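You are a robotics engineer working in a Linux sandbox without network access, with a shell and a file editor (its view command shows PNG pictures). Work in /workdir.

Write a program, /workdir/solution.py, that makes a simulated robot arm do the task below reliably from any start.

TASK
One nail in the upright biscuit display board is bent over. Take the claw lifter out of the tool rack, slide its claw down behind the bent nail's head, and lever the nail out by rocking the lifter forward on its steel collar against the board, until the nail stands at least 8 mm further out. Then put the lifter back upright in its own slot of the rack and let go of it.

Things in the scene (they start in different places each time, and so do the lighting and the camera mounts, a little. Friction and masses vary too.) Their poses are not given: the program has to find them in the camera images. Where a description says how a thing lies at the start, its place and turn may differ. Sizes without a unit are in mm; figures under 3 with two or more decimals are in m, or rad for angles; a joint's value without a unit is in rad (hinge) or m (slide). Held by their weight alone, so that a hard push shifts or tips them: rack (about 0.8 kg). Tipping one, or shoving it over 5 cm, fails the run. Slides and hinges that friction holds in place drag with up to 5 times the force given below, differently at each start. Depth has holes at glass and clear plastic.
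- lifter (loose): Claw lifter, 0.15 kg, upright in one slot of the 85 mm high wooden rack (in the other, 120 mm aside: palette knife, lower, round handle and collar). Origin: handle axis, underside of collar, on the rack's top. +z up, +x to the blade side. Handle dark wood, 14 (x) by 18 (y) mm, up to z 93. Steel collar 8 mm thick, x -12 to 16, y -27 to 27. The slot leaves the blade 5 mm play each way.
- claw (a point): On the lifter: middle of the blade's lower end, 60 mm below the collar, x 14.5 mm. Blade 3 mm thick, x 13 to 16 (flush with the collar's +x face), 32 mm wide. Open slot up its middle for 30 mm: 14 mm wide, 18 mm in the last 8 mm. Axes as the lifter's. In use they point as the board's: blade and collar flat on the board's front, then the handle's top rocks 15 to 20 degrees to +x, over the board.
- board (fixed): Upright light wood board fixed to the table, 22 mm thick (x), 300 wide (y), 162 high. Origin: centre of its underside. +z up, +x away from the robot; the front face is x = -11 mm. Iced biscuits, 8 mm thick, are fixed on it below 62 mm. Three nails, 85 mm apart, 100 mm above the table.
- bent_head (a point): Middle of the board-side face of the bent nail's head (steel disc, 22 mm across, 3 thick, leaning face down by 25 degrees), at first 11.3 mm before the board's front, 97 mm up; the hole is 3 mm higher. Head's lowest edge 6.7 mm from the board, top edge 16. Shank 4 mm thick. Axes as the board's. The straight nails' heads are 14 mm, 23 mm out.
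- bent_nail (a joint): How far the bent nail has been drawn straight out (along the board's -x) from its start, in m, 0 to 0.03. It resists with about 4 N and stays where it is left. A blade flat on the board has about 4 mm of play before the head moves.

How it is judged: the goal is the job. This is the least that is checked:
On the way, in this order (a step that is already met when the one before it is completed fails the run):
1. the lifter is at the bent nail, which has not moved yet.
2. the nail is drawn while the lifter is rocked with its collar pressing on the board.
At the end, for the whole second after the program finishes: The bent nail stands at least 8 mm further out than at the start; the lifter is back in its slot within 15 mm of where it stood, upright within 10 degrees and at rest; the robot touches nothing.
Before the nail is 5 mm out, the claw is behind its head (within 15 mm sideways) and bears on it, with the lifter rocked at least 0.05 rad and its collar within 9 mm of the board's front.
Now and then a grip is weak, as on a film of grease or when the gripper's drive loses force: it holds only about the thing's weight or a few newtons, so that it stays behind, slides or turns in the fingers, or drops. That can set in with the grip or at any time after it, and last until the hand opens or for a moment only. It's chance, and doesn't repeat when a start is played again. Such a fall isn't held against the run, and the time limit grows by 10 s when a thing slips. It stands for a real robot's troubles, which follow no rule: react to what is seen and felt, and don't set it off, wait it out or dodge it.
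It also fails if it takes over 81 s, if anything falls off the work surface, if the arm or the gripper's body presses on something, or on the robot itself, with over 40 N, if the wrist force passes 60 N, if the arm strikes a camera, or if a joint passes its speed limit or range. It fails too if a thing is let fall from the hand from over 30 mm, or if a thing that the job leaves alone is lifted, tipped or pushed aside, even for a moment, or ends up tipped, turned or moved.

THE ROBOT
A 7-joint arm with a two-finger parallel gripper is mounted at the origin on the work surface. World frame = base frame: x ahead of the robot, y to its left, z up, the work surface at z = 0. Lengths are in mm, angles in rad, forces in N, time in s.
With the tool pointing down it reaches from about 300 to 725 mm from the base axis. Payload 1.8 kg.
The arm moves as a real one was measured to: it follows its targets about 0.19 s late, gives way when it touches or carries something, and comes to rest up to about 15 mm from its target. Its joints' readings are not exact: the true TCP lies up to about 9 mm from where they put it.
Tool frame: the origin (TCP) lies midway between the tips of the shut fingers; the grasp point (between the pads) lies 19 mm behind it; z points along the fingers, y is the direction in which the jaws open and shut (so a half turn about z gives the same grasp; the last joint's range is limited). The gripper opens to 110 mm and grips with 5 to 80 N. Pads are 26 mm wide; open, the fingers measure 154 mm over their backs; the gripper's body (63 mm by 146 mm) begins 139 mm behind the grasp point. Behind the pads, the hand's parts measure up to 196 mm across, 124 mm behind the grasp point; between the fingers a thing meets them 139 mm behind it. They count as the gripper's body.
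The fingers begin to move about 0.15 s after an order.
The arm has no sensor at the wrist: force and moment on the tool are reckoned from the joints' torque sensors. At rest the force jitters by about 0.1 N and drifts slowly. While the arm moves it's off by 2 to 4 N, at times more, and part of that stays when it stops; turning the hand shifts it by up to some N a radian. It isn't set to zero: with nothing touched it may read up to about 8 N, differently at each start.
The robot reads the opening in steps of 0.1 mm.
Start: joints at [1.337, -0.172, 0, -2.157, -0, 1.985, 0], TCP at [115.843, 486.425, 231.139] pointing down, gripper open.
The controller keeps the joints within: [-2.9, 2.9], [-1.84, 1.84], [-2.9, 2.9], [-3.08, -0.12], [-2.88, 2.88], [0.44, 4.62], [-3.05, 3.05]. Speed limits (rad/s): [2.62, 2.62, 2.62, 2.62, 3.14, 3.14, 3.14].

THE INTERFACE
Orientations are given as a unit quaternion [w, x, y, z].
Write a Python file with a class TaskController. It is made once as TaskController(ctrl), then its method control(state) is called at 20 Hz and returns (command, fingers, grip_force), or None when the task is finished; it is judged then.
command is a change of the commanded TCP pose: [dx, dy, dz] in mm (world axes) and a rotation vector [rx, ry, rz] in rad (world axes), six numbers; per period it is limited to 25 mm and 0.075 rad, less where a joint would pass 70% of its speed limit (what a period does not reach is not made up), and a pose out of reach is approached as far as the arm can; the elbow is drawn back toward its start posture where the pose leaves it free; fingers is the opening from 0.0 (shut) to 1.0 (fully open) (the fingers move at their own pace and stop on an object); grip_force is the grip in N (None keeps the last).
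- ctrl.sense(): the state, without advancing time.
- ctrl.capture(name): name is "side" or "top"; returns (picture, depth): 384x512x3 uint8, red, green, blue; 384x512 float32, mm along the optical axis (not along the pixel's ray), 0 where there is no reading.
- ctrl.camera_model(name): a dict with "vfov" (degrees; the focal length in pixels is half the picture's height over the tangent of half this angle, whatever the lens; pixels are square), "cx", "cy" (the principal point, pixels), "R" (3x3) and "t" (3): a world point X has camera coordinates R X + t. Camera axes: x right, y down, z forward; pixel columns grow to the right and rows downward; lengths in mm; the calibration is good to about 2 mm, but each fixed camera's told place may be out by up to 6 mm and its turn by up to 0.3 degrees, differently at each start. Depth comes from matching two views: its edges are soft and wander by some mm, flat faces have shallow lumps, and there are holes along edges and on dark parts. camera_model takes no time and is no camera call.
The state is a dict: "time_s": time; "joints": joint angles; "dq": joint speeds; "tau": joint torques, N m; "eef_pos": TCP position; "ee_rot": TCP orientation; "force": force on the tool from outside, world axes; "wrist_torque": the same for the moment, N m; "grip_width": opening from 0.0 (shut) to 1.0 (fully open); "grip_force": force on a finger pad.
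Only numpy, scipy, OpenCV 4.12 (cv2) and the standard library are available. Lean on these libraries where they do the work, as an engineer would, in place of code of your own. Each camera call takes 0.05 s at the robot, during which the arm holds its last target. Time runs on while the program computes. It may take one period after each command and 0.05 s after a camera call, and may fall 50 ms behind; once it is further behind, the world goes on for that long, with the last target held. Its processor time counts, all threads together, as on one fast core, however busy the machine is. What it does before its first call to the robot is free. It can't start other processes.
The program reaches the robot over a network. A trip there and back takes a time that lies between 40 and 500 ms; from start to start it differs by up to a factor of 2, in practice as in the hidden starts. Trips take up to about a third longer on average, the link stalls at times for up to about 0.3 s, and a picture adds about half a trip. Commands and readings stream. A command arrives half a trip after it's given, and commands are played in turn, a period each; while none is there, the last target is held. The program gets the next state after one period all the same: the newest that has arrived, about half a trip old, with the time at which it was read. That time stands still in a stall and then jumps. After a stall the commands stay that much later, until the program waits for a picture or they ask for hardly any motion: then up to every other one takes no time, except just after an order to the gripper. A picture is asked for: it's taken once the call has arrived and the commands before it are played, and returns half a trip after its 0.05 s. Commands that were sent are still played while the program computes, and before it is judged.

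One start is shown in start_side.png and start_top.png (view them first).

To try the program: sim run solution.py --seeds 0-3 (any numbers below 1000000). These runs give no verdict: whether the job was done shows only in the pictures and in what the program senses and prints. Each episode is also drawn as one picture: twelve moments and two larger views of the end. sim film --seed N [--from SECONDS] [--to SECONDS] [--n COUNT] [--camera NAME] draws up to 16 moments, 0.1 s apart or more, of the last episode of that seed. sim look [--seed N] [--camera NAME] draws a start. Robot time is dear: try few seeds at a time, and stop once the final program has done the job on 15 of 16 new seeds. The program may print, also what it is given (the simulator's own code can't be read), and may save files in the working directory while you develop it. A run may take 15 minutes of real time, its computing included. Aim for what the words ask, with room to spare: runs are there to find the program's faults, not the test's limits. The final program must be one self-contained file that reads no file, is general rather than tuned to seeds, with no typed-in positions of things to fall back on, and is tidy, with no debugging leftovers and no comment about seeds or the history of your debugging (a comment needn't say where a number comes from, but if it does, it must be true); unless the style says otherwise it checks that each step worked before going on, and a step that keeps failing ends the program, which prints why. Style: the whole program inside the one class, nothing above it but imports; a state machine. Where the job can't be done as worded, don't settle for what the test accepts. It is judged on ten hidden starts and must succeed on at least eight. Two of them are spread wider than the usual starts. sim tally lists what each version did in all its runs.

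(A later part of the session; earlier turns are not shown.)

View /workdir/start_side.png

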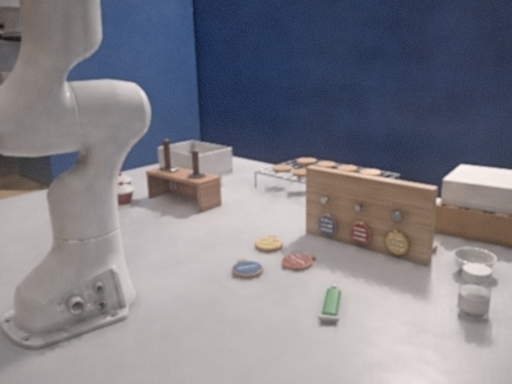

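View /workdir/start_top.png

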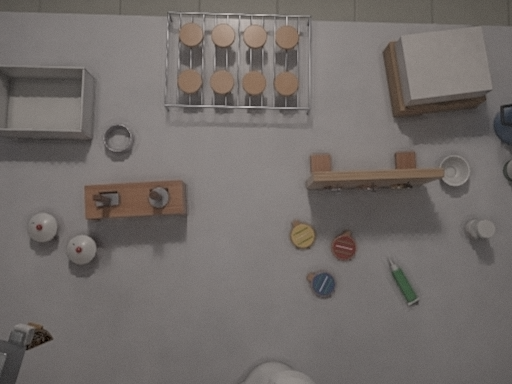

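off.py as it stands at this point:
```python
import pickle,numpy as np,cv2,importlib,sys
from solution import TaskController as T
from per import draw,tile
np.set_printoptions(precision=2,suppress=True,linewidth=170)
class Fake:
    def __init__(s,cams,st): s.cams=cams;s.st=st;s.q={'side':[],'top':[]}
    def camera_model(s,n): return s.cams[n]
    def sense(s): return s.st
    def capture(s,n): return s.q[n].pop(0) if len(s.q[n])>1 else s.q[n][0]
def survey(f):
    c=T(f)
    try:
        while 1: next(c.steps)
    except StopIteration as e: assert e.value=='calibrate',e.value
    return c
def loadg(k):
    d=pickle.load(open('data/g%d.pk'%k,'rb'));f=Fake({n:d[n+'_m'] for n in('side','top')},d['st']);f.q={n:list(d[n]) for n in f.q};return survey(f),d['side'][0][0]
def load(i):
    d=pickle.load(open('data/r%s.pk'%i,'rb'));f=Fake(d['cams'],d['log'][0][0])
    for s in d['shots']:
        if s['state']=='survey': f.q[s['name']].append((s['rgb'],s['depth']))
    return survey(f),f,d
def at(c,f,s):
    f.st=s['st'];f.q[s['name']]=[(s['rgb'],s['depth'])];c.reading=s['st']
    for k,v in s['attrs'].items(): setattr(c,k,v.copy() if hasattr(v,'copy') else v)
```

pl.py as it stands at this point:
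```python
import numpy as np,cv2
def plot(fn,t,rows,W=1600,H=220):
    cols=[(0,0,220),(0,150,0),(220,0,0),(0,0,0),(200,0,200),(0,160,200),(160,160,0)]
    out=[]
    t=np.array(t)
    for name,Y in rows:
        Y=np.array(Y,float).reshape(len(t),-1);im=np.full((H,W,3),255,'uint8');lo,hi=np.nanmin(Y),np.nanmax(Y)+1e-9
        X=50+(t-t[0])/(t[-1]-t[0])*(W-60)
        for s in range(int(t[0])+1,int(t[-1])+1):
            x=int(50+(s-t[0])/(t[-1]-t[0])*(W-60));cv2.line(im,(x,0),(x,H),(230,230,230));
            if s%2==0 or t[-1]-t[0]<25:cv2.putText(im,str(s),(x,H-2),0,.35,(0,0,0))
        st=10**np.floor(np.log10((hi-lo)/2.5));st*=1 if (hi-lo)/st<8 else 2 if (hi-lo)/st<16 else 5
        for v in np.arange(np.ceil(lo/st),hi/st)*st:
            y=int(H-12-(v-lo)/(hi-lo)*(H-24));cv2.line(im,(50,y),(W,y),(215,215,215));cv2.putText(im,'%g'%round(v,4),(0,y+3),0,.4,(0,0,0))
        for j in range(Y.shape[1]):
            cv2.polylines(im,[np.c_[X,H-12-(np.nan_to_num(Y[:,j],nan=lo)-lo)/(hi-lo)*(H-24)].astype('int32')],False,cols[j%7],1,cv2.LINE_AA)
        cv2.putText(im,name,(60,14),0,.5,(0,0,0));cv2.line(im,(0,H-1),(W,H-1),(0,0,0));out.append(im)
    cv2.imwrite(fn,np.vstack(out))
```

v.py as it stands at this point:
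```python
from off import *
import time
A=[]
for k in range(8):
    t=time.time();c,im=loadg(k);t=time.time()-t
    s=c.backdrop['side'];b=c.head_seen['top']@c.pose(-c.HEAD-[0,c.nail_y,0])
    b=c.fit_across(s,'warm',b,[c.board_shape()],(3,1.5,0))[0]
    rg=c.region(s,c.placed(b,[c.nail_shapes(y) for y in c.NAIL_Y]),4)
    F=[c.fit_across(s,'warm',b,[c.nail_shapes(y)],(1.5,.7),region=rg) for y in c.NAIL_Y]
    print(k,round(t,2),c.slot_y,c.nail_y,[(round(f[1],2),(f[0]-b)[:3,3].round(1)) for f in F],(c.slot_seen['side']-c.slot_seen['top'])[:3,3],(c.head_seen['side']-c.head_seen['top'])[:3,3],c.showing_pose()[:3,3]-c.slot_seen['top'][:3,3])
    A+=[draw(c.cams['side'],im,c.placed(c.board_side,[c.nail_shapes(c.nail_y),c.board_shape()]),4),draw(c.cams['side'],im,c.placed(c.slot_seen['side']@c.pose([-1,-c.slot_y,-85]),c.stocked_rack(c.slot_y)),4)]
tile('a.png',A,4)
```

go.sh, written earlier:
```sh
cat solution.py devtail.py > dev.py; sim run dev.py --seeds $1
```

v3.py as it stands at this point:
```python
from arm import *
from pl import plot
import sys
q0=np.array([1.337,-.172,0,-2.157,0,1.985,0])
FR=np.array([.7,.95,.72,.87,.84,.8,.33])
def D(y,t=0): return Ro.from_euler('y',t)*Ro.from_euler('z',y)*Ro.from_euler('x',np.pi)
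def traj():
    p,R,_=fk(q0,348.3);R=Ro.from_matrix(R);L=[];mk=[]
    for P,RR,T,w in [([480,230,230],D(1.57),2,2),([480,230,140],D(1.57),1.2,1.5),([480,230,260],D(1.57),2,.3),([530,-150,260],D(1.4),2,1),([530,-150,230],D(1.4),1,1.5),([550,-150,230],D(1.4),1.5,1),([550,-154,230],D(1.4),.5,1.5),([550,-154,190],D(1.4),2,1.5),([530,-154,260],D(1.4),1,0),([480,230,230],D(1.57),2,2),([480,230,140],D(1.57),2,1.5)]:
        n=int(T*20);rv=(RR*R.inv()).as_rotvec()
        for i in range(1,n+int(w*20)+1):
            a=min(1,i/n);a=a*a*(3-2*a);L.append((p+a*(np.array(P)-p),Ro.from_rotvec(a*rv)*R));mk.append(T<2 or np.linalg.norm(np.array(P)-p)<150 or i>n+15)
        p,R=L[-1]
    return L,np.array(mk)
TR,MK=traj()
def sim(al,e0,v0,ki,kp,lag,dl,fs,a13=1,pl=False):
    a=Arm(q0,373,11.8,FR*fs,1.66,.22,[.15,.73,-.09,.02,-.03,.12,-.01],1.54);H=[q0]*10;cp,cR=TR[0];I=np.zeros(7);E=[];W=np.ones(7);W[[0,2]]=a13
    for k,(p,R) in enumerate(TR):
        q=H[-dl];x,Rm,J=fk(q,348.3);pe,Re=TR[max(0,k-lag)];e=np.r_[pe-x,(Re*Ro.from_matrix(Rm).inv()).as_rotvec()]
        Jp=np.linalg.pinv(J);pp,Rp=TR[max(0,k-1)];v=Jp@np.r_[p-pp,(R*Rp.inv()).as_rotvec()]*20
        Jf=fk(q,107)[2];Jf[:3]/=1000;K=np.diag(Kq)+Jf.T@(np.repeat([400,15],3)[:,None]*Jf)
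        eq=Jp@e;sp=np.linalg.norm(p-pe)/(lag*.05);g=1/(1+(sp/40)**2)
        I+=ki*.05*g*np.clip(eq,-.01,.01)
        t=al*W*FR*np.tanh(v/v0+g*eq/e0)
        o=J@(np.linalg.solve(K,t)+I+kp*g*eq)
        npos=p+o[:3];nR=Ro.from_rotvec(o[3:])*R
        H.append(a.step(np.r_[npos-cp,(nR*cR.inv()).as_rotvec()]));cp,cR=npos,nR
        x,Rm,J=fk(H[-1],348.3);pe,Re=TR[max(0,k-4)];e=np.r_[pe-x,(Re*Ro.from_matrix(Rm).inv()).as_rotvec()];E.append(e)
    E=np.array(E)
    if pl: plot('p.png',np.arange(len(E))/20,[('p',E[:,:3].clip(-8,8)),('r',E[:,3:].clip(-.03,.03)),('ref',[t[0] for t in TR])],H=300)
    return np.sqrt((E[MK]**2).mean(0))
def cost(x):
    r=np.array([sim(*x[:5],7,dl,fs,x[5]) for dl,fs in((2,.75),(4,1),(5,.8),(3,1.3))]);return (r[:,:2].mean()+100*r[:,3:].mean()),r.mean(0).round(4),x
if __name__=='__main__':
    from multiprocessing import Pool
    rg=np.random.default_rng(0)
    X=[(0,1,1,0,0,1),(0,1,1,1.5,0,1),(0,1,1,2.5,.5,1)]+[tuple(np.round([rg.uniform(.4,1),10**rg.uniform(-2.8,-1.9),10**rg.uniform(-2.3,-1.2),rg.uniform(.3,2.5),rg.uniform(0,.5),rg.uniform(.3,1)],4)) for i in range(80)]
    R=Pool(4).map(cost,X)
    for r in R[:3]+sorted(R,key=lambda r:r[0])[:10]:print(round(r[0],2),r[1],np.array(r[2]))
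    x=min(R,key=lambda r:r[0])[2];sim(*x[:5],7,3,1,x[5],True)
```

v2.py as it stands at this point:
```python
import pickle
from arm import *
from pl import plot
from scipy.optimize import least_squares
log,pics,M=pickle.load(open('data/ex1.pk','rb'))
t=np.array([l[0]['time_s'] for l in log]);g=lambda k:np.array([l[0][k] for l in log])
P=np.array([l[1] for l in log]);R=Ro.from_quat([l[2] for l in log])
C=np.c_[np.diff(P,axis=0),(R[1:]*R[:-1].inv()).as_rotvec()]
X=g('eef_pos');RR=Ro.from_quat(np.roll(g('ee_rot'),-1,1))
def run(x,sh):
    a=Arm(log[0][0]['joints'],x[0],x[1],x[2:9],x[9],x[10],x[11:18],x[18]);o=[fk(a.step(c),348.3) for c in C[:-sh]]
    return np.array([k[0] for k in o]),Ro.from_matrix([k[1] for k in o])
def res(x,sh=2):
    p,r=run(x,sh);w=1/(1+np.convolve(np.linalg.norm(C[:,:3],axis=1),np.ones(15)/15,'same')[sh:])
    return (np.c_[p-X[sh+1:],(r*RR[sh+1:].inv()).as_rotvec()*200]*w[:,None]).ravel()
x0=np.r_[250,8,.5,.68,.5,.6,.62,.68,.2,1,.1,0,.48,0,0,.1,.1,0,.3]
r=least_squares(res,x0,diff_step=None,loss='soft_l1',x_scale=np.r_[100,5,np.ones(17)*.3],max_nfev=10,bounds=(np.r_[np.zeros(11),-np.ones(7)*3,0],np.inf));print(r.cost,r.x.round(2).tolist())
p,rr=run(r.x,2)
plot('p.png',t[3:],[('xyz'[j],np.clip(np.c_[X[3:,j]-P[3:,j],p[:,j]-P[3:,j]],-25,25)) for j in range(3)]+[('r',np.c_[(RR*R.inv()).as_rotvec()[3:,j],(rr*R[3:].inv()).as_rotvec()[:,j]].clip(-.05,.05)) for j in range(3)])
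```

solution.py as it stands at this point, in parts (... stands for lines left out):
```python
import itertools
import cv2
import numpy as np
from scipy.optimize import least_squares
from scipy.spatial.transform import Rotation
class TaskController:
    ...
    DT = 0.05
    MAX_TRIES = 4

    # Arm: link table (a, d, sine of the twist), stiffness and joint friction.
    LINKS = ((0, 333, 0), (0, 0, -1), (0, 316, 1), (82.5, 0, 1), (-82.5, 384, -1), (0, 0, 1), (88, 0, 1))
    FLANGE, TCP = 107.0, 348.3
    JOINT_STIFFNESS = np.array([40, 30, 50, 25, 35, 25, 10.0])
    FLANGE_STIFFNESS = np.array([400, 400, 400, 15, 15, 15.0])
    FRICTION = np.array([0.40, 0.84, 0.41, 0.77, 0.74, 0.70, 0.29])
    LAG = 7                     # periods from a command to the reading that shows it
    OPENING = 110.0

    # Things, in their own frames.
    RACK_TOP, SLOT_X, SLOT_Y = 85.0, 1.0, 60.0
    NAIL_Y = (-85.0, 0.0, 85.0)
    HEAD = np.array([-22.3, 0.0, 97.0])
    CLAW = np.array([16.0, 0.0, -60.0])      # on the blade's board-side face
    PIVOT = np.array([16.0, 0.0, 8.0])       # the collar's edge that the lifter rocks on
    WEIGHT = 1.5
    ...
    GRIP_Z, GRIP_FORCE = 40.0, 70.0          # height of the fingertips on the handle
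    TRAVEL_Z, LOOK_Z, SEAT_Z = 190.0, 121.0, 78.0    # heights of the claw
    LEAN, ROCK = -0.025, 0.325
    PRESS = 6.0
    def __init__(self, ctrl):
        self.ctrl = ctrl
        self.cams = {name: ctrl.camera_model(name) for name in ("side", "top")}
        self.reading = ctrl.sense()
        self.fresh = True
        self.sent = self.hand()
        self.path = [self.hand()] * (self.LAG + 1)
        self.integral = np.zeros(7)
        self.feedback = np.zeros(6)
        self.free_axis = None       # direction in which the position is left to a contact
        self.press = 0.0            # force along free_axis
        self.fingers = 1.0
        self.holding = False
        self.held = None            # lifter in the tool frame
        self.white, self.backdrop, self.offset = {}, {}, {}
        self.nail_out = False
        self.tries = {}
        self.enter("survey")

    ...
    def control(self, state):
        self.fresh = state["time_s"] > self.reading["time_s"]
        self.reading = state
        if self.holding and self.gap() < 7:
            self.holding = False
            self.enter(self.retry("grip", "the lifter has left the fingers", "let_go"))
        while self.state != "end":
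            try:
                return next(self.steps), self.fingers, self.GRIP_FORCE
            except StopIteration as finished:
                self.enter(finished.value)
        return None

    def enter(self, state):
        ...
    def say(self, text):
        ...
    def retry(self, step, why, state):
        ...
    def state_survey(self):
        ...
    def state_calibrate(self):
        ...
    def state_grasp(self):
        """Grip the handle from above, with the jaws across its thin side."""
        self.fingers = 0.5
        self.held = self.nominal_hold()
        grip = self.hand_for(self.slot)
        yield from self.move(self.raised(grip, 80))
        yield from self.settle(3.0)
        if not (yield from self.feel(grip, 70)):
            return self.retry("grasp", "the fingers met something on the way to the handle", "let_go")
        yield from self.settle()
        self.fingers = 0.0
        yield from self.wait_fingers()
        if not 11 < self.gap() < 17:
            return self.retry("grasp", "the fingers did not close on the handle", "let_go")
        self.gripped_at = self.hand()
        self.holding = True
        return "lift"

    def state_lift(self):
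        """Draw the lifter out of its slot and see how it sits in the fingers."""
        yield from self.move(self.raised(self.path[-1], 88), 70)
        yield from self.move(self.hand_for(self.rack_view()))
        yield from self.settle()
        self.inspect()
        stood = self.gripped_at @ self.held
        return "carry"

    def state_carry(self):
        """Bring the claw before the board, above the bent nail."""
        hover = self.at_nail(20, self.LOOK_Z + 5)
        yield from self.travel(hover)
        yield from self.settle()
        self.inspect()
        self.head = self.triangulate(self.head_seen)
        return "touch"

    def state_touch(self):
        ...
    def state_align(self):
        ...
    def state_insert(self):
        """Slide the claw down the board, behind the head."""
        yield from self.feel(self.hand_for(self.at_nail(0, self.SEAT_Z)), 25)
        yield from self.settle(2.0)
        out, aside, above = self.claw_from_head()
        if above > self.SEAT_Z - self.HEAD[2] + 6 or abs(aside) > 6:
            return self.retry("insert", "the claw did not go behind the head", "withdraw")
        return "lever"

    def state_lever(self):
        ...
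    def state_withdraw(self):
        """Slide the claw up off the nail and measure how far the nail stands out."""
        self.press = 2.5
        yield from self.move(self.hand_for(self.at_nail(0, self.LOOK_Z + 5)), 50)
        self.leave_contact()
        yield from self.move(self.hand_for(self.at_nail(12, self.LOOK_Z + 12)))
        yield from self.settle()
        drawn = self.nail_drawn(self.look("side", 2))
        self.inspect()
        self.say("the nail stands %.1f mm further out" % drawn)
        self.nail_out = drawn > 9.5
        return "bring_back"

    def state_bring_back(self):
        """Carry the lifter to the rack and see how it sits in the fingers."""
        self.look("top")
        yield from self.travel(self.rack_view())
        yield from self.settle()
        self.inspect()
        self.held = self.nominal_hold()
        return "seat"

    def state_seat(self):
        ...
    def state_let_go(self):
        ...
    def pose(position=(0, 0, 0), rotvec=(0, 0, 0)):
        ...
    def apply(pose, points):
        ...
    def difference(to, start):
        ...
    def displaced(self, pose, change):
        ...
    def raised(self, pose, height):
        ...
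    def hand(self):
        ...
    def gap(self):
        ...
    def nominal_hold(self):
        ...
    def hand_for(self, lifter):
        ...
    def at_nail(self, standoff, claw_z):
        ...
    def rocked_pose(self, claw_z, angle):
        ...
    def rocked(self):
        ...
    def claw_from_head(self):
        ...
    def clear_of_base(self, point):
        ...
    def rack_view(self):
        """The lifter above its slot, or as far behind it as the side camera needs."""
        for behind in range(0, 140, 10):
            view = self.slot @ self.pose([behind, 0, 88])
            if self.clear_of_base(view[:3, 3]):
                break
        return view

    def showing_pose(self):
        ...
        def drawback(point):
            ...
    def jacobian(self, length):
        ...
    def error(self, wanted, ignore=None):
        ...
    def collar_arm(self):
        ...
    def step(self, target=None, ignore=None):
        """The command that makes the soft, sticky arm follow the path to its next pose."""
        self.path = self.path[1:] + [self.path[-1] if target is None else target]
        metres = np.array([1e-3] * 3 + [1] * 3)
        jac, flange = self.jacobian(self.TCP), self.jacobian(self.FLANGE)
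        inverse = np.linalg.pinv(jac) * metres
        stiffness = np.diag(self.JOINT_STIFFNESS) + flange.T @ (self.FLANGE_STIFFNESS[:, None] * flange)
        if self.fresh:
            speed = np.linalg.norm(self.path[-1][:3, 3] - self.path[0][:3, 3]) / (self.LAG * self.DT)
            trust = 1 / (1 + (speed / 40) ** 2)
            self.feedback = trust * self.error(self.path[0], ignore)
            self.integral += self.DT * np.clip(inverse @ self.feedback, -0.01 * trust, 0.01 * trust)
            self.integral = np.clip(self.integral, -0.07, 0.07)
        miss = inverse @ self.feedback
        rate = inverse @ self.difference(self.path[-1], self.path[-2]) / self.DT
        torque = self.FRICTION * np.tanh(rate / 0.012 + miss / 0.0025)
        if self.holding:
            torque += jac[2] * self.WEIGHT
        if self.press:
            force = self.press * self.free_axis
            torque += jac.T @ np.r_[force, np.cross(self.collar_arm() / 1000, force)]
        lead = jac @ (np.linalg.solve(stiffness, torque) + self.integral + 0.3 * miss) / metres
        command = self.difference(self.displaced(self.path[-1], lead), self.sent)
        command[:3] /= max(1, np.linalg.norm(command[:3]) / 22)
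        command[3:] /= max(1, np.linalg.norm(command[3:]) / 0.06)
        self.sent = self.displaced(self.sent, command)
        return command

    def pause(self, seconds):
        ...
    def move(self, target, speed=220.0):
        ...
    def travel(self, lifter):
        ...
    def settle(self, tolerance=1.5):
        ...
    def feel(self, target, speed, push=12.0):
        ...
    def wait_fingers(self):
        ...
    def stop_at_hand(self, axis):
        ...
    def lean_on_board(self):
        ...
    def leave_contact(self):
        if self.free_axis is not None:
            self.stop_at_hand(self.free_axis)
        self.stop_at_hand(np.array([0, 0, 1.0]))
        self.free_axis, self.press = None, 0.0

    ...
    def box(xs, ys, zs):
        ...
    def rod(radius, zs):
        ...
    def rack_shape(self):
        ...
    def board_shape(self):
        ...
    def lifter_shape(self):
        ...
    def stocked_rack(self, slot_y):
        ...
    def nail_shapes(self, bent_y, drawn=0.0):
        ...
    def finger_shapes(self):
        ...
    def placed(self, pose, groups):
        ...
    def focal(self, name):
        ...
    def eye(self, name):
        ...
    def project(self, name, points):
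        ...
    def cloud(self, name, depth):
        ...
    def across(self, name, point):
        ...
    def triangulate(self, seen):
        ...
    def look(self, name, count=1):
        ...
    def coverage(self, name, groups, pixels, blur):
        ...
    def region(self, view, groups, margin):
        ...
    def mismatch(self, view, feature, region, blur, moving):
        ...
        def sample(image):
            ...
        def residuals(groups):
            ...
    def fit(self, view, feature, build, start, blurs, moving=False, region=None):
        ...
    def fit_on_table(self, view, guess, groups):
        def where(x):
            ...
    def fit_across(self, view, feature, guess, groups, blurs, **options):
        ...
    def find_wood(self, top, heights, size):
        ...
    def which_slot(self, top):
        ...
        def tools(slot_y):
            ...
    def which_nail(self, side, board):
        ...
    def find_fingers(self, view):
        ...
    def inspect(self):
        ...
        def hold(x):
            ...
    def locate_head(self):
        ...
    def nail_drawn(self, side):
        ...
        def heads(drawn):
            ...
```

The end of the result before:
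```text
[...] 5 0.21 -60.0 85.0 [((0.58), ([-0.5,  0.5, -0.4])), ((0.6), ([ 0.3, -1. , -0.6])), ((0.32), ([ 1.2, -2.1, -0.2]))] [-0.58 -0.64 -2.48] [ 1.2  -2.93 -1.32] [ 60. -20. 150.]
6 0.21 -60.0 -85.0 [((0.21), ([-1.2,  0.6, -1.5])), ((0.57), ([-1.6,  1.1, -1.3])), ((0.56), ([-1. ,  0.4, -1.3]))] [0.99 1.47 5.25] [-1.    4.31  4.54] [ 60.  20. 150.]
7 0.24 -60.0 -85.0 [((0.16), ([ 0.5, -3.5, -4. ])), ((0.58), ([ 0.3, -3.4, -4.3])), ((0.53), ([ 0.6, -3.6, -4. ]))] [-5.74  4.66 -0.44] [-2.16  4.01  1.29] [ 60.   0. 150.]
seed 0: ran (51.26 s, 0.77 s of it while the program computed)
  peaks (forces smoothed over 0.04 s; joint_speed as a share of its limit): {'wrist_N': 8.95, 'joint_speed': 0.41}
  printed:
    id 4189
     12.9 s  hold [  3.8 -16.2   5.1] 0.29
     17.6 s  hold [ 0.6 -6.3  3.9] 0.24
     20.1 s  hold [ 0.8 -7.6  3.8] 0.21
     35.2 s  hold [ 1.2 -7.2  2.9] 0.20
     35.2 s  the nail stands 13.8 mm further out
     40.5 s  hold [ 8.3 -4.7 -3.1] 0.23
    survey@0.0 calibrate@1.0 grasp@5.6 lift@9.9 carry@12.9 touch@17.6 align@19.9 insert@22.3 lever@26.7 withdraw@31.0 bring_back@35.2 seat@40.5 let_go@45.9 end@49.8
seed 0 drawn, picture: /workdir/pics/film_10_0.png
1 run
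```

```bash
cd /workdir; cat > rv.py <<'E'
from off import *
from pl import plot
c,f,d=load(sys.argv[1]);L=d['log']
if len(sys.argv)>2: L=[l for l in L if float(sys.argv[2])<l[0]['time_s']<float(sys.argv[3])]
t=[l[0]['time_s'] for l in L];g=lambda k:np.array([l[0][k] for l in L]);E=[];H=[]
for l in L: c.reading=l[0];E.append(c.difference(c.hand(),l[4]));H.append(c.hand())
E=np.array(E)
plot('p.png',t,[('err',E[:,:3].clip(-12,12)),('rot',E[:,3:].clip(-.05,.05)),('z',np.c_[g('eef_pos')[:,2],[l[1][2,3] for l in L]]),('F',g('force')),('M',g('wrist_torque')),('gap',(g('grip_width')*110).clip(5,25)),('gripF',g('grip_force'))],H=190)
A=[];S=d['shots']
for i,s in enumerate(S):
    if s['state']=='survey' or (i+1<len(S) and S[i+1]['name']==s['name'] and S[i+1]['state']==s['state'] and S[i+1]['st']['time_s']-s['st']['time_s']<.4): continue
    at(c,f,s);n=s['name'];v=c.look(n)
    if n=='top' and s['state']!='calibrate': continue
    o=c.find_fingers(v);print(s['state'],n,round(s['st']['time_s'],1),o)
    h=c.pose(o if o is not None else [0,0,0])@c.hand();G=c.placed(h,[c.finger_shapes()])
    if 5<c.gap()<25:
        c.inspect();G+=c.placed(h@c.held,c.lifter_shape())
    A+=[np.hstack([draw(c.cams[n],s['rgb'],G,4,12),draw(c.cams[n],s['rgb'],[[np.vstack([p for g in G for p in g])[i:i+1] for i in range(sum(len(p) for g in G for p in g))]],4,12)])]
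tile('a.png',A,4)
E
OMP_NUM_THREADS=1 python3 rv.py 4189
```

View /workdir/pics/film_10_0.png

View /workdir/p.png

View /workdir/a.png

```text
calibrate side 5.4 [-2.5   1.25 -4.21]
calibrate top 5.6 [-2.14  0.67 -0.08]
lift side 12.9 [-0.09 -1.1  -6.47]
 12.9 s  hold [  3.8 -16.2   5.1] 0.29
carry side 17.6 [-1.85  1.36 -7.22]
 17.6 s  hold [ 0.6 -6.3  3.9] 0.24
align side 20.1 [-2.21  1.7  -7.86]
 20.1 s  hold [ 0.8 -7.6  3.8] 0.21
lever side 29.7 [-1.86  2.18 -5.48]
 29.7 s  hold [-0.5 -4.7  7. ] 0.31
withdraw side 35.2 [-2.1   1.7  -7.38]
 35.2 s  hold [ 1.2 -7.2  2.9] 0.20
bring_back side 40.5 [-0.02  0.41 -5.84]
 40.5 s  hold [ 8.3 -4.7 -3.1] 0.23
let_go side 49.8 [-2.42  2.66 -4.24]
```

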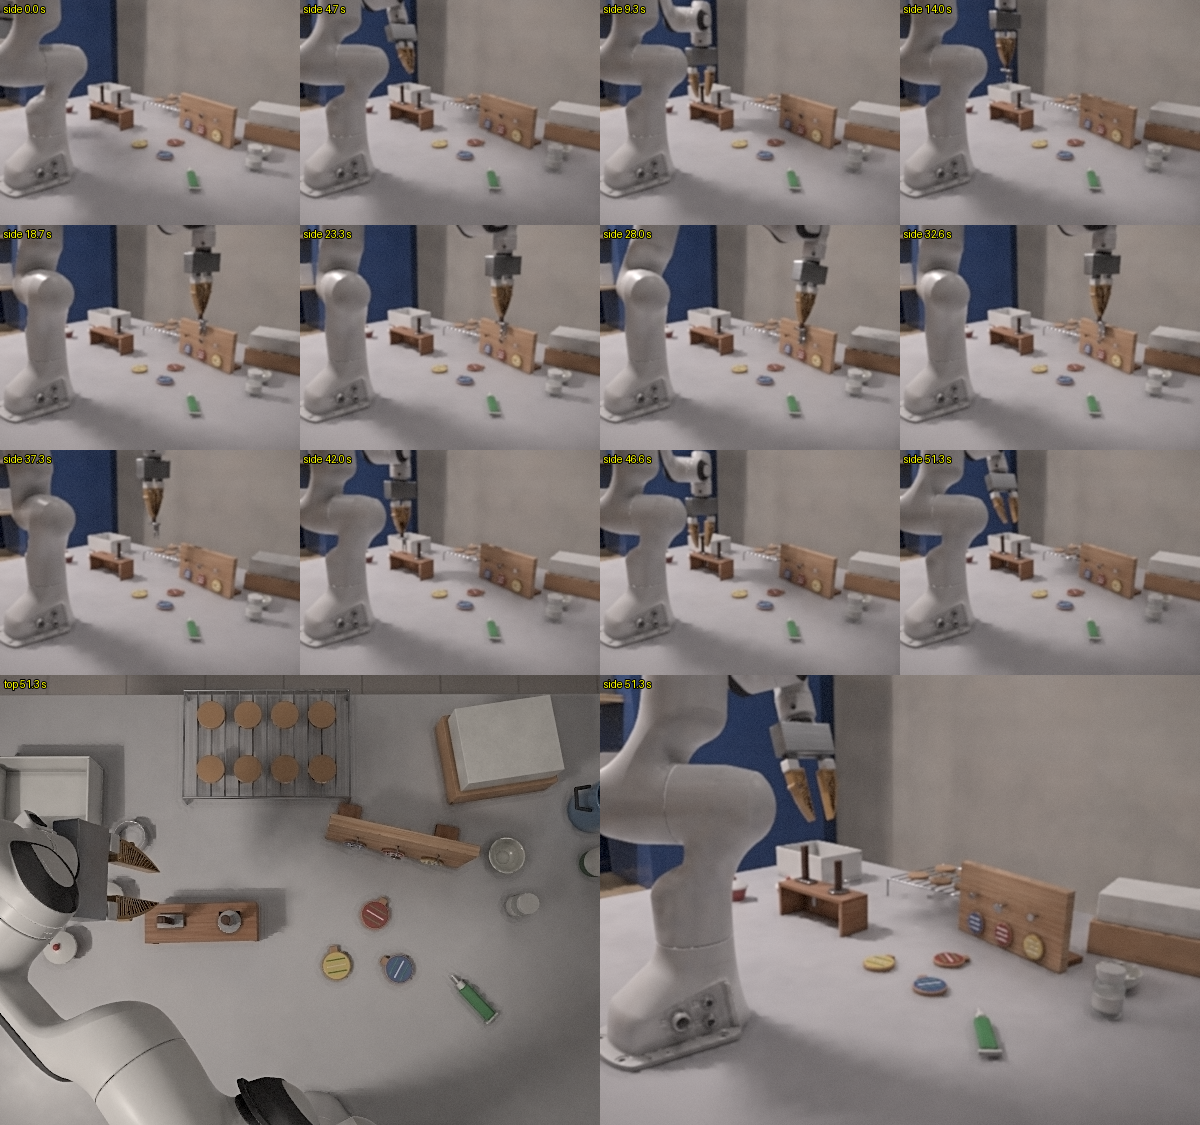

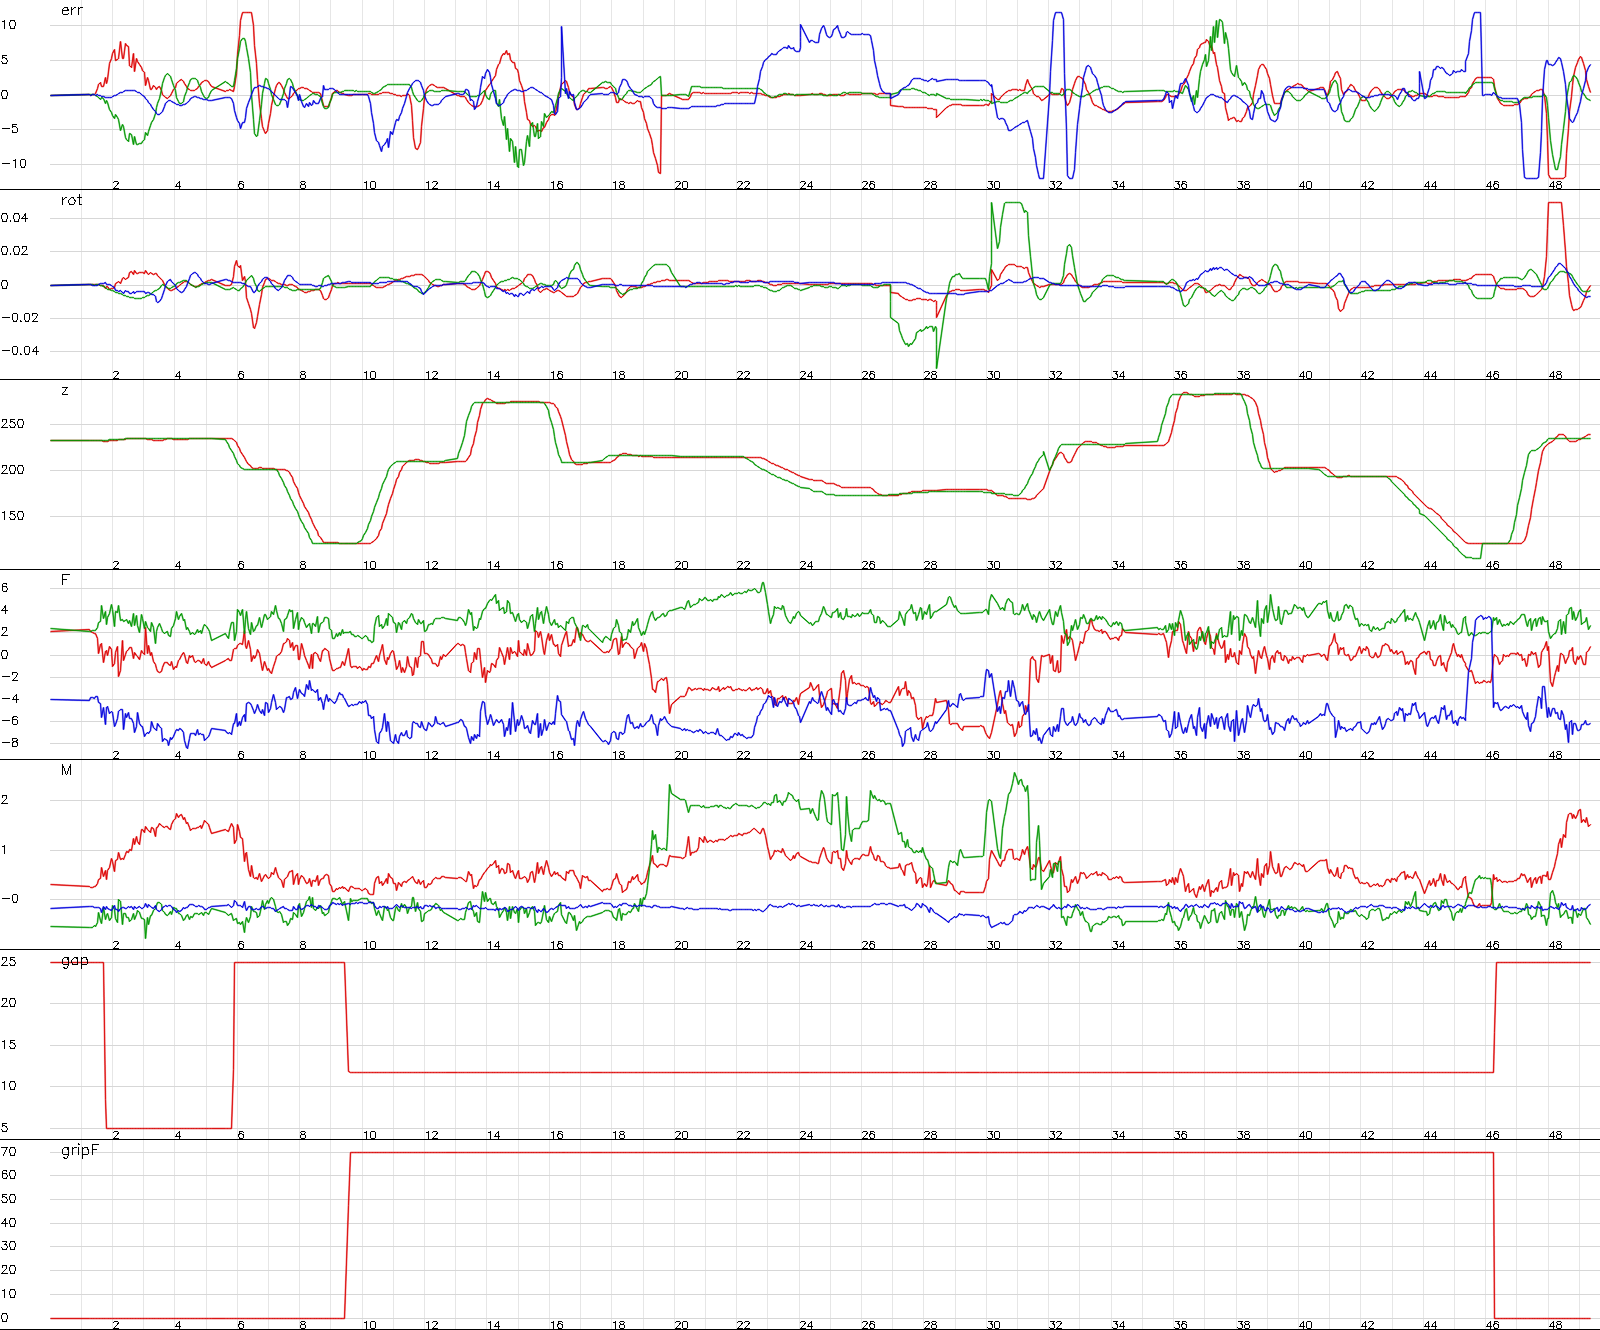

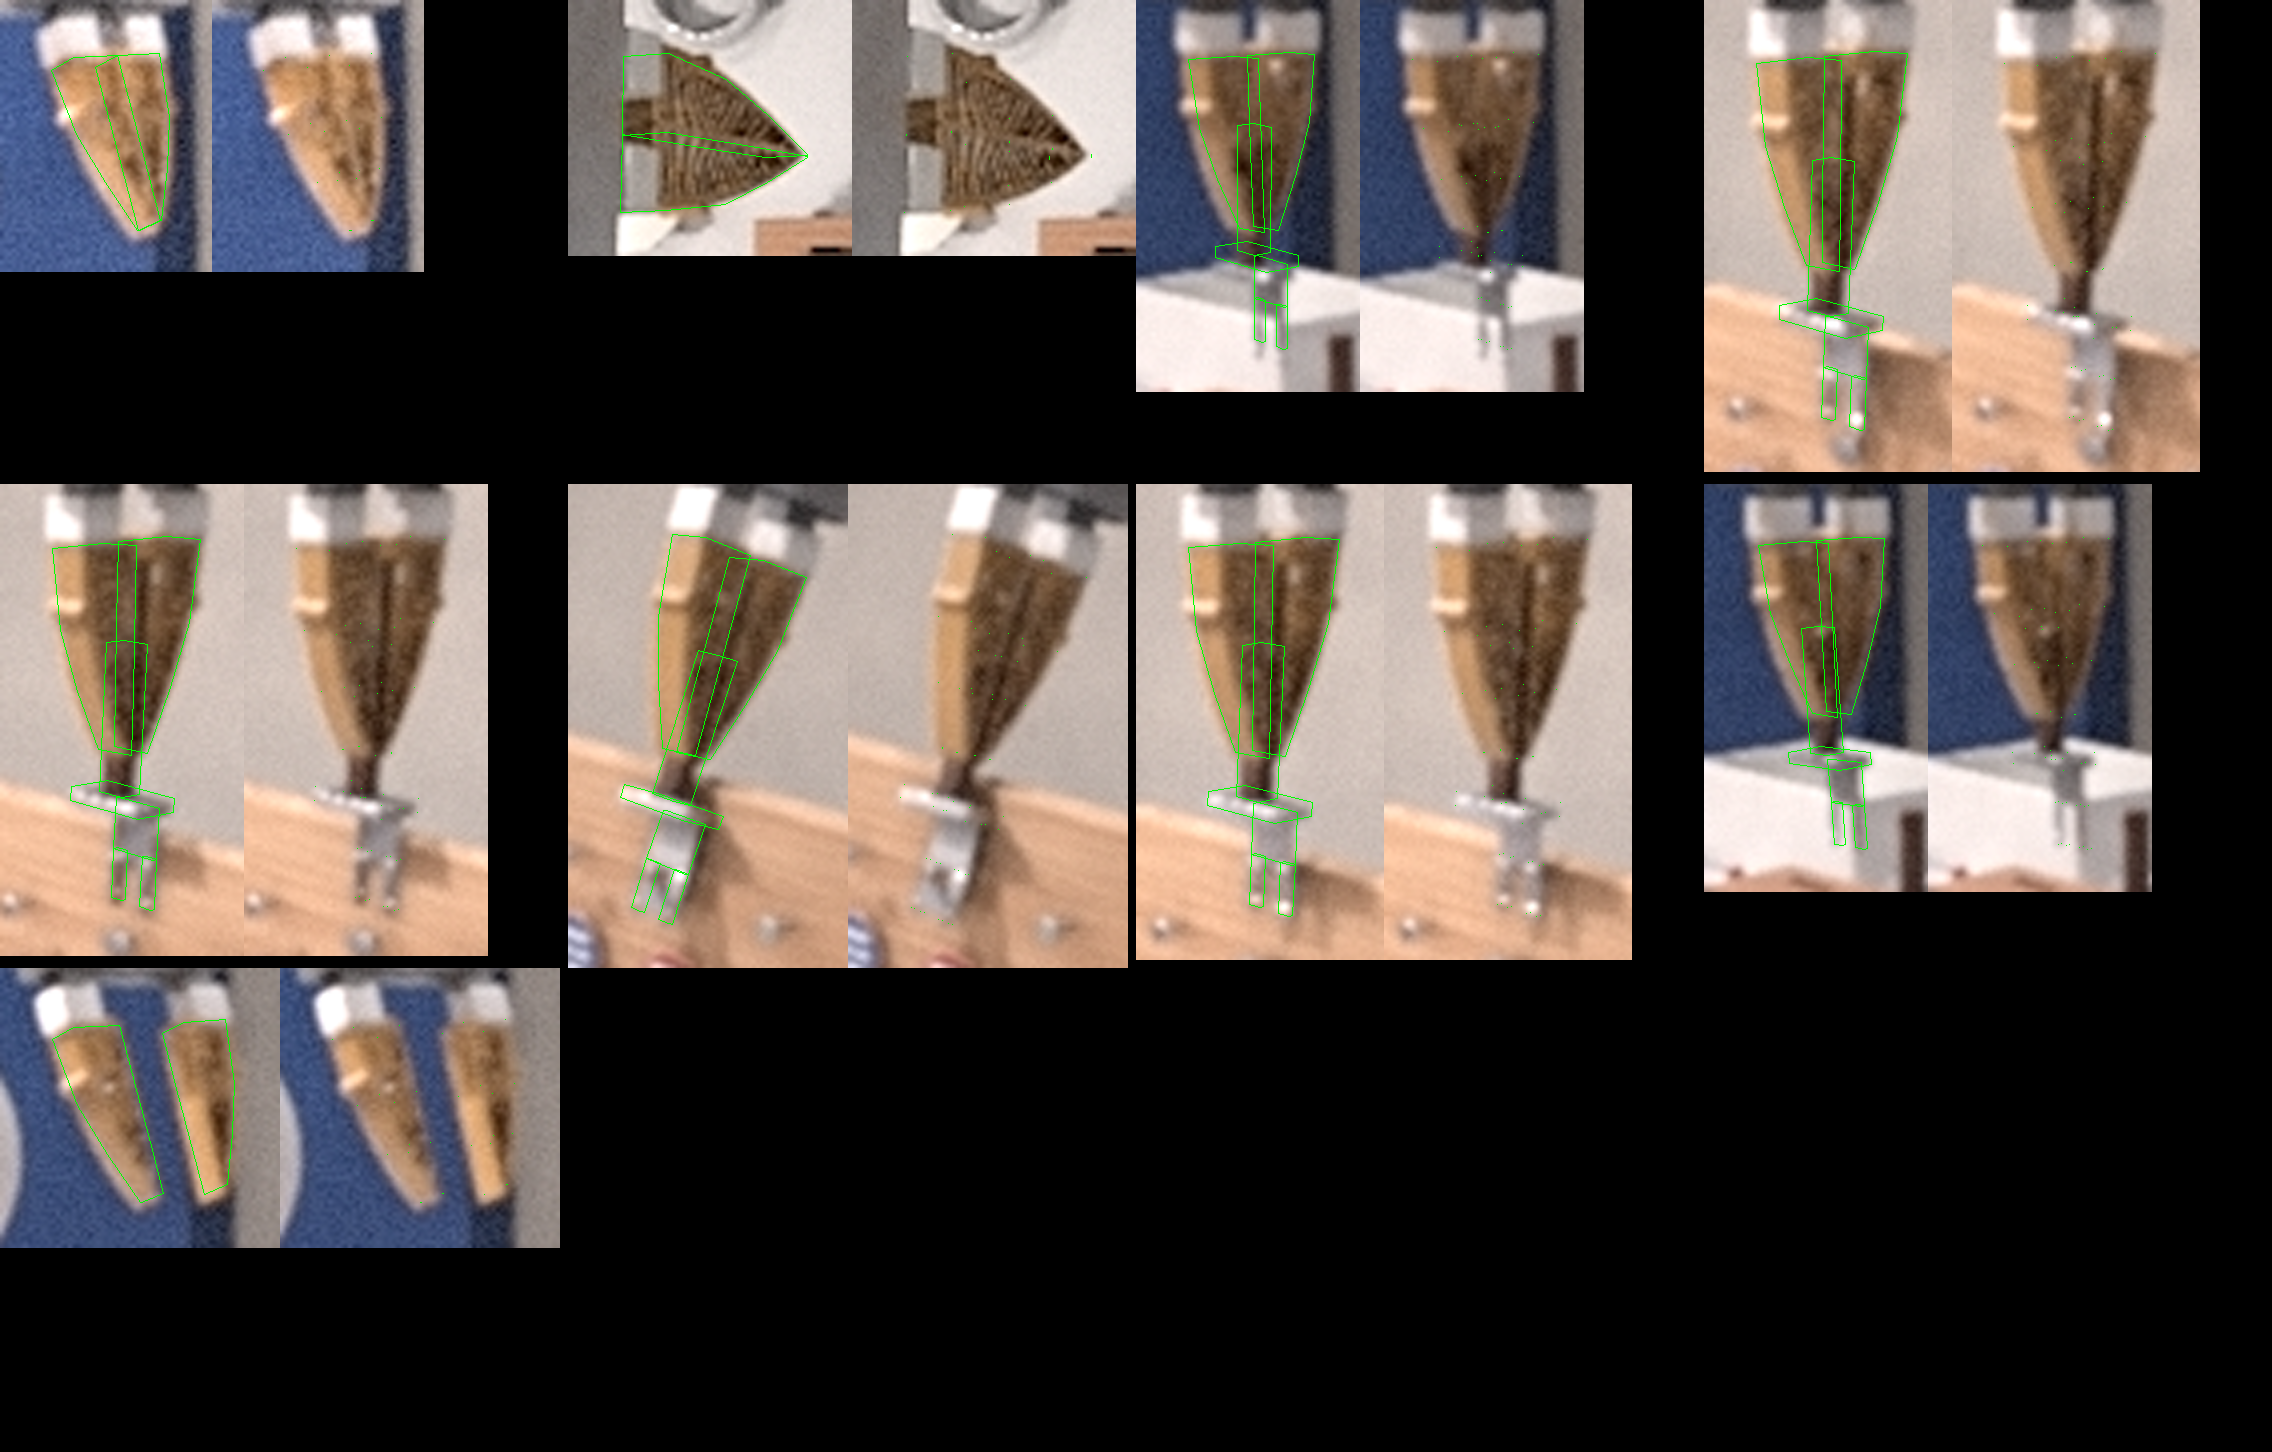

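```bash
cd /workdir; export OMP_NUM_THREADS=1; python3 - <<'E'
s=open('v3.py').read()
s=s.replace("a13=1,pl=False","a13=1,vs=1,pl=False").replace("t=al*W*FR*np.tanh(v/v0+g*eq/e0)","dq=(H[-dl]-H[-dl-1])*20;t=al*W*FR*np.tanh(v/v0+g*eq/e0/(1+(dq/vs)**2))")
s=s.replace("sim(*x[:5],7,dl,fs,x[5]) for dl,fs in((2,.75),(4,1),(5,.8),(3,1.3))","sim(*x[:5],8,dl,fs,x[5],x[6]) for dl,fs in((3,.8),(4,1),(6,.85),(5,1.2))")
s=s.replace("[(0,1,1,0,0,1),(0,1,1,1.5,0,1),(0,1,1,2.5,.5,1)]","[(.88,.0025,.012,1,.3,.65,9),(.88,.0025,.012,1,.3,.65,.02),(.88,.0025,.012,1,.1,.65,.02)]").replace("rg.uniform(.4,1),10","rg.uniform(.75,1.05),10").replace("rg.uniform(.3,1)],4)","rg.uniform(.3,1),10**rg.uniform(-2.2,-1)],4)").replace("range(80)","range(140)").replace("sim(*x[:5],7,3,1,x[5],True)","sim(*x[:5],8,4,1,x[5],x[6],True)")
open('v3.py','w').write(s)
E
python3 v3.py
cat > v.py <<'E'
from off import *
c,f,d=load('4189')
from scipy.optimize import least_squares
def shape(c,x):
    pr=((x[0],x[1]),(35,x[2]),(70,x[3]),(x[5],x[4]))
    return [np.array([[a*x[6],side*(c.gap()/2+y),-b] for b,t in pr for a in(-1,1) for y in(0,t)]) for side in(-1,1)]
def go(c,v):
    h=c.hand();ax=c.across('side',h[:3,3])
    x,l=c.fit(v,'cool',lambda x:c.placed(c.pose(x[:2]@ax)@h,[shape(c,[0,*x[2:]])]),[-2,4,1,17,30,37,115,13],(1,0),moving=True);print(x,l)
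for s in d['shots']:
    if s['name']=='side' and s['state'] in('calibrate','let_go'): at(c,f,s);go(c,c.look('side'))
log,pics,M=pickle.load(open('data/ex1.pk','rb'))
f.q['side']=[pics[0][1]];c.backdrop['side']=c.look('side')
for i in(3,4,6,7):
    f.st=pics[i][0];f.q['side']=[pics[i][1]];go(c,c.look('side'))
E
python3 v.py
```

```text
1.09 [0.9901 0.7372 1.118  0.0022 0.0028 0.0019] [8.8e-01 2.5e-03 1.2e-02 1.0e+00 3.0e-01 6.5e-01 9.0e+00]
1.01 [0.9169 0.6358 1.2148 0.0021 0.0031 0.0017] [0.88   0.0025 0.012  1.     0.3    0.65   0.02  ]
1.04 [0.936  0.6523 1.2198 0.0021 0.0034 0.0018] [0.88   0.0025 0.012  1.     0.1    0.65   0.02  ]
0.96 [0.9543 0.5729 1.2987 0.0019 0.0025 0.0017] [1.0012 0.0016 0.0309 1.1767 0.2495 0.4392 0.0823]
0.97 [0.9526 0.5644 1.3147 0.002  0.0026 0.0017] [0.9658 0.0016 0.0342 1.4281 0.4646 0.3463 0.0645]
0.98 [0.9381 0.5945 1.289  0.002  0.0025 0.0017] [0.925  0.0017 0.0304 1.5519 0.413  0.6725 0.0597]
1.01 [0.9169 0.6358 1.2148 0.0021 0.0031 0.0017] [0.88   0.0025 0.012  1.     0.3    0.65   0.02  ]
1.01 [0.9215 0.61   1.3169 0.0021 0.0035 0.0019] [0.9003 0.0023 0.0106 1.5637 0.0715 0.3096 0.0209]
1.02 [0.9841 0.6516 1.3307 0.0019 0.0025 0.0016] [9.4380e-01 2.4000e-03 5.5000e-03 2.4715e+00 4.0870e-01 3.8660e-01
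 6.5700e-02]
1.02 [0.8978 0.7437 1.3421 0.0019 0.0025 0.0016] [1.0164 0.0025 0.0069 0.9343 0.2931 0.6879 0.0591]
1.03 [0.8285 0.7707 1.2151 0.0022 0.0028 0.0019] [0.9059 0.0038 0.0056 0.7269 0.4725 0.4138 0.0664]
1.03 [0.9736 0.6434 1.3378 0.0022 0.0027 0.0018] [0.9781 0.002  0.0244 1.2107 0.3071 0.7858 0.0318]
1.04 [0.936  0.6523 1.2198 0.0021 0.0034 0.0018] [0.88   0.0025 0.012  1.     0.1    0.65   0.02  ]
[ -4.05   0.28   5.96  20.29  33.27  39.12 110.19   7.96] 0.21771028261629222
[ -4.16   0.05   5.63  20.82  34.55  36.83 110.2    8.87] 0.2427060027662348
[  0.3    0.2   10.83  25.99  39.33  45.74 109.68   1.5 ] 0.28418523471887336
[ -0.47   0.51   6.86  23.4   36.02  41.63 110.06   6.11] 0.23932859319504812
[ -1.88   4.87  15.27  33.38  46.58  53.25 115.38  -0.17] 0.10271012458783202
[ -2.99   3.32   0.02  18.26  30.98  35.29 115.13  13.36] 0.12292631964114205
```

```bash
cd /workdir; python3 - <<'E'
s=open('solution.py').read()
def R(a,b):
    global s
    assert a in s,a
    s=s.replace(a,b)
R("LAG = 7 ","LAG = 8 ")
R("[0.40, 0.84, 0.41, 0.77, 0.74, 0.70, 0.29]","[0.32, 0.87, 0.33, 0.80, 0.77, 0.73, 0.30]")
R("        torque = self.FRICTION * np.tanh(rate / 0.012 + miss / 0.0025)","        stuck = 1 / (1 + (self.reading[\"dq\"] / 0.03) ** 2)\n        torque = self.FRICTION * np.tanh(rate / 0.015 + stuck * miss / 0.0022)")
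R("0.3 * miss","0.25 * miss")
R("view = self.slot @ self.pose([behind, 0, 88])","view = self.slot @ self.pose([behind, 0, self.TRAVEL_Z - self.RACK_TOP - self.CLAW[2]])")
R("        yield from self.feel(self.hand_for(self.at_nail(0, self.SEAT_Z)), 25)\n","        yield from self.move(self.hand_for(self.at_nail(0, self.SEAT_Z)), 25)\n")
R("        self.stop_at_hand(np.array([0, 0, 1.0]))\n","")
R("        self.holding = False\n        self.leave_contact()\n","        self.holding = False\n        self.leave_contact()\n        self.stop_at_hand(np.array([0, 0, 1.0]))\n")
R("self.move(self.hand_for(self.at_nail(0, self.LOOK_Z + 5)), 50)\n","self.move(self.hand_for(self.at_nail(0, self.LOOK_Z + 5)), 50)\n        yield from self.pause(0.3)\n")
R("        stood = self.gripped_at @ self.held\n","        self.held = self.nominal_hold()\n")
R("hover = self.at_nail(20, self.LOOK_Z + 5)","hover = self.at_nail(18, self.LOOK_Z + 10)")
open('solution.py','w').write(s)
E
sh go.sh 1-6
```

```text
seed 1: ran (48.58 s, 0.79 s of it while the program computed)
  peaks (forces smoothed over 0.04 s; joint_speed as a share of its limit): {'wrist_N': 8.86, 'joint_speed': 0.27}
  printed:
    id 5477
     14.7 s  hold [ 1.8 -3.8 -0.3] 0.17
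     18.1 s  hold [-0.7 -5.  -0.3] 0.21
     20.6 s  hold [-0.3 -6.9  0.8] 0.23
     23.1 s  hold [-0.7 -6.8  0.7] 0.22
     33.9 s  hold [-0.6 -6.2 -0.3] 0.22
     33.9 s  the nail stands 11.8 mm further out
     37.5 s  hold [ 1.6 -3.4  0.4] 0.16
    survey@0.0 calibrate@1.4 grasp@6.3 lift@11.2 carry@14.7 touch@18.1 align@20.3 insert@23.6 lever@26.1 withdraw@30.4 bring_back@33.9 seat@37.5 let_go@43.0 end@47.1
seed 2: ran (47.24 s, 0.72 s of it while the program computed)
  peaks (forces smoothed over 0.04 s; joint_speed as a share of its limit): {'wrist_N': 8.6, 'joint_speed': 0.36}
  printed:
    id 3540
     13.2 s  hold [ 6.1 -1.9  3.1] 0.20
     17.0 s  hold [ 0.7 -0.4  3.4] 0.19
     19.6 s  hold [2.  0.  2.5] 0.19
     20.7 s  hold [ 1.3 -0.7  2.9] 0.17
     31.1 s  hold [ 1.8 -0.3  2.2] 0.17
     31.1 s  the nail stands 12.8 mm further out
     35.8 s  hold [ 4.2 -1.8  5.4] 0.22
    survey@0.0 calibrate@1.1 grasp@5.0 lift@9.7 carry@13.2 touch@17.0 align@19.2 insert@20.9 lever@23.4 withdraw@27.8 bring_back@31.1 seat@35.8 let_go@41.4 end@45.9
seed 3: ran (50.33 s, 0.89 s of it while the program computed)
  peaks (forces smoothed over 0.04 s; joint_speed as a share of its limit): {'wrist_N': 9.47, 'joint_speed': 0.41}
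  printed:
    id 5922
     12.6 s  hold [  0.4 -15.7   0.3] 0.13
     17.5 s  hold [-2.  13.9 -1.2] 0.21
     19.9 s  hold [ -1.  -22.3  -0. ] 0.15
     23.4 s  hold [-2.2  8.   1.4] 0.21
     36.6 s  hold [ -1.3 -21.2   0.1] 0.15
     36.6 s  the nail stands 0.0 mm further out
     40.8 s  hold [  0.5 -16.1   1.4] 0.18
    survey@0.0 calibrate@1.0 grasp@4.8 lift@9.2 carry@12.6 touch@17.5 align@19.6 insert@26.6 lever@29.1 withdraw@33.4 bring_back@36.6 seat@40.8 let_go@45.4 end@49.0
seed 4: ran (48.02 s, 0.78 s of it while the program computed)
  peaks (forces smoothed over 0.04 s; joint_speed as a share of its limit): {'wrist_N': 9.89, 'joint_speed': 0.25}
  printed:
    id 5184
     13.9 s  hold [1.1 1.2 2.8] 0.13
     17.0 s  hold [ 1.  -1.4  2.1] 0.13
     19.4 s  hold [ 1.  -1.   4.4] 0.14
     21.8 s  hold [ 1.4 -1.   3.3] 0.13
     33.2 s  hold [ 1.3 -1.4  1.9] 0.13
     33.2 s  the nail stands 14.2 mm further out
     36.4 s  hold [1.5 0.7 2.7] 0.11
    survey@0.0 calibrate@0.9 grasp@5.9 lift@10.6 carry@13.9 touch@17.0 align@19.2 insert@22.6 lever@25.7 withdraw@30.0 bring_back@33.2 seat@36.4 let_go@42.5 end@46.6
seed 5: ran (48.47 s, 0.75 s of it while the program computed)
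  peaks (forces smoothed over 0.04 s; joint_speed as a share of its limit): {'wrist_N': 9.72, 'joint_speed': 0.31}
  printed:
    id 0890
     12.6 s  hold [ 11.2   4.2 -32.7] 0.20
     16.9 s  hold [-1.1 -8.8  1.1] 0.14
     19.4 s  hold [-1.1 -9.4  1.8] 0.16
     21.6 s  hold [-1.1 -8.9  1.6] 0.15
     31.8 s  hold [-0.7 -8.9  0.7] 0.15
     31.8 s  the nail stands 14.0 mm further out
     37.0 s  hold [  2.3 -10.5  -9.9] 0.18
    survey@0.0 calibrate@1.0 grasp@5.1 lift@9.3 carry@12.6 touch@16.9 align@19.1 insert@21.8 lever@24.3 withdraw@28.6 bring_back@31.8 seat@37.0 let_go@43.3 end@47.1
seed 6: ran (46.49 s, 0.72 s of it while the program computed)
  peaks (forces smoothed over 0.04 s; joint_speed as a share of its limit): {'wrist_N': 9.01, 'joint_speed': 0.31}
  printed:
    id 1552
     12.7 s  hold [12.6 -1.3 -8.2] 0.29
     16.7 s  hold [2.8 0.3 0.5] 0.22
     19.2 s  hold [3.5 0.1 1.5] 0.25
     21.7 s  hold [3.8 0.1 0.4] 0.25
     32.5 s  hold [ 2.6 -1.4  0.3] 0.26
     32.5 s  the nail stands 11.2 mm further out
     36.6 s  hold [12.5 -1.  -8.2] 0.26
    survey@0.0 calibrate@0.9 grasp@4.6 lift@9.3 carry@12.7 touch@16.7 align@18.8 insert@22.3 lever@24.7 withdraw@29.1 bring_back@32.5 seat@36.6 let_go@41.5 end@45.1
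seed 1 drawn, picture: /workdir/pics/film_16_1.png
seed 2 drawn, picture: /workdir/pics/film_16_2.png
seed 3 drawn, picture: /workdir/pics/film_16_3.png
seed 4 drawn, picture: /workdir/pics/film_16_4.png
seed 5 drawn, picture: /workdir/pics/film_16_5.png
seed 6 drawn, picture: /workdir/pics/film_16_6.png
6 run
```

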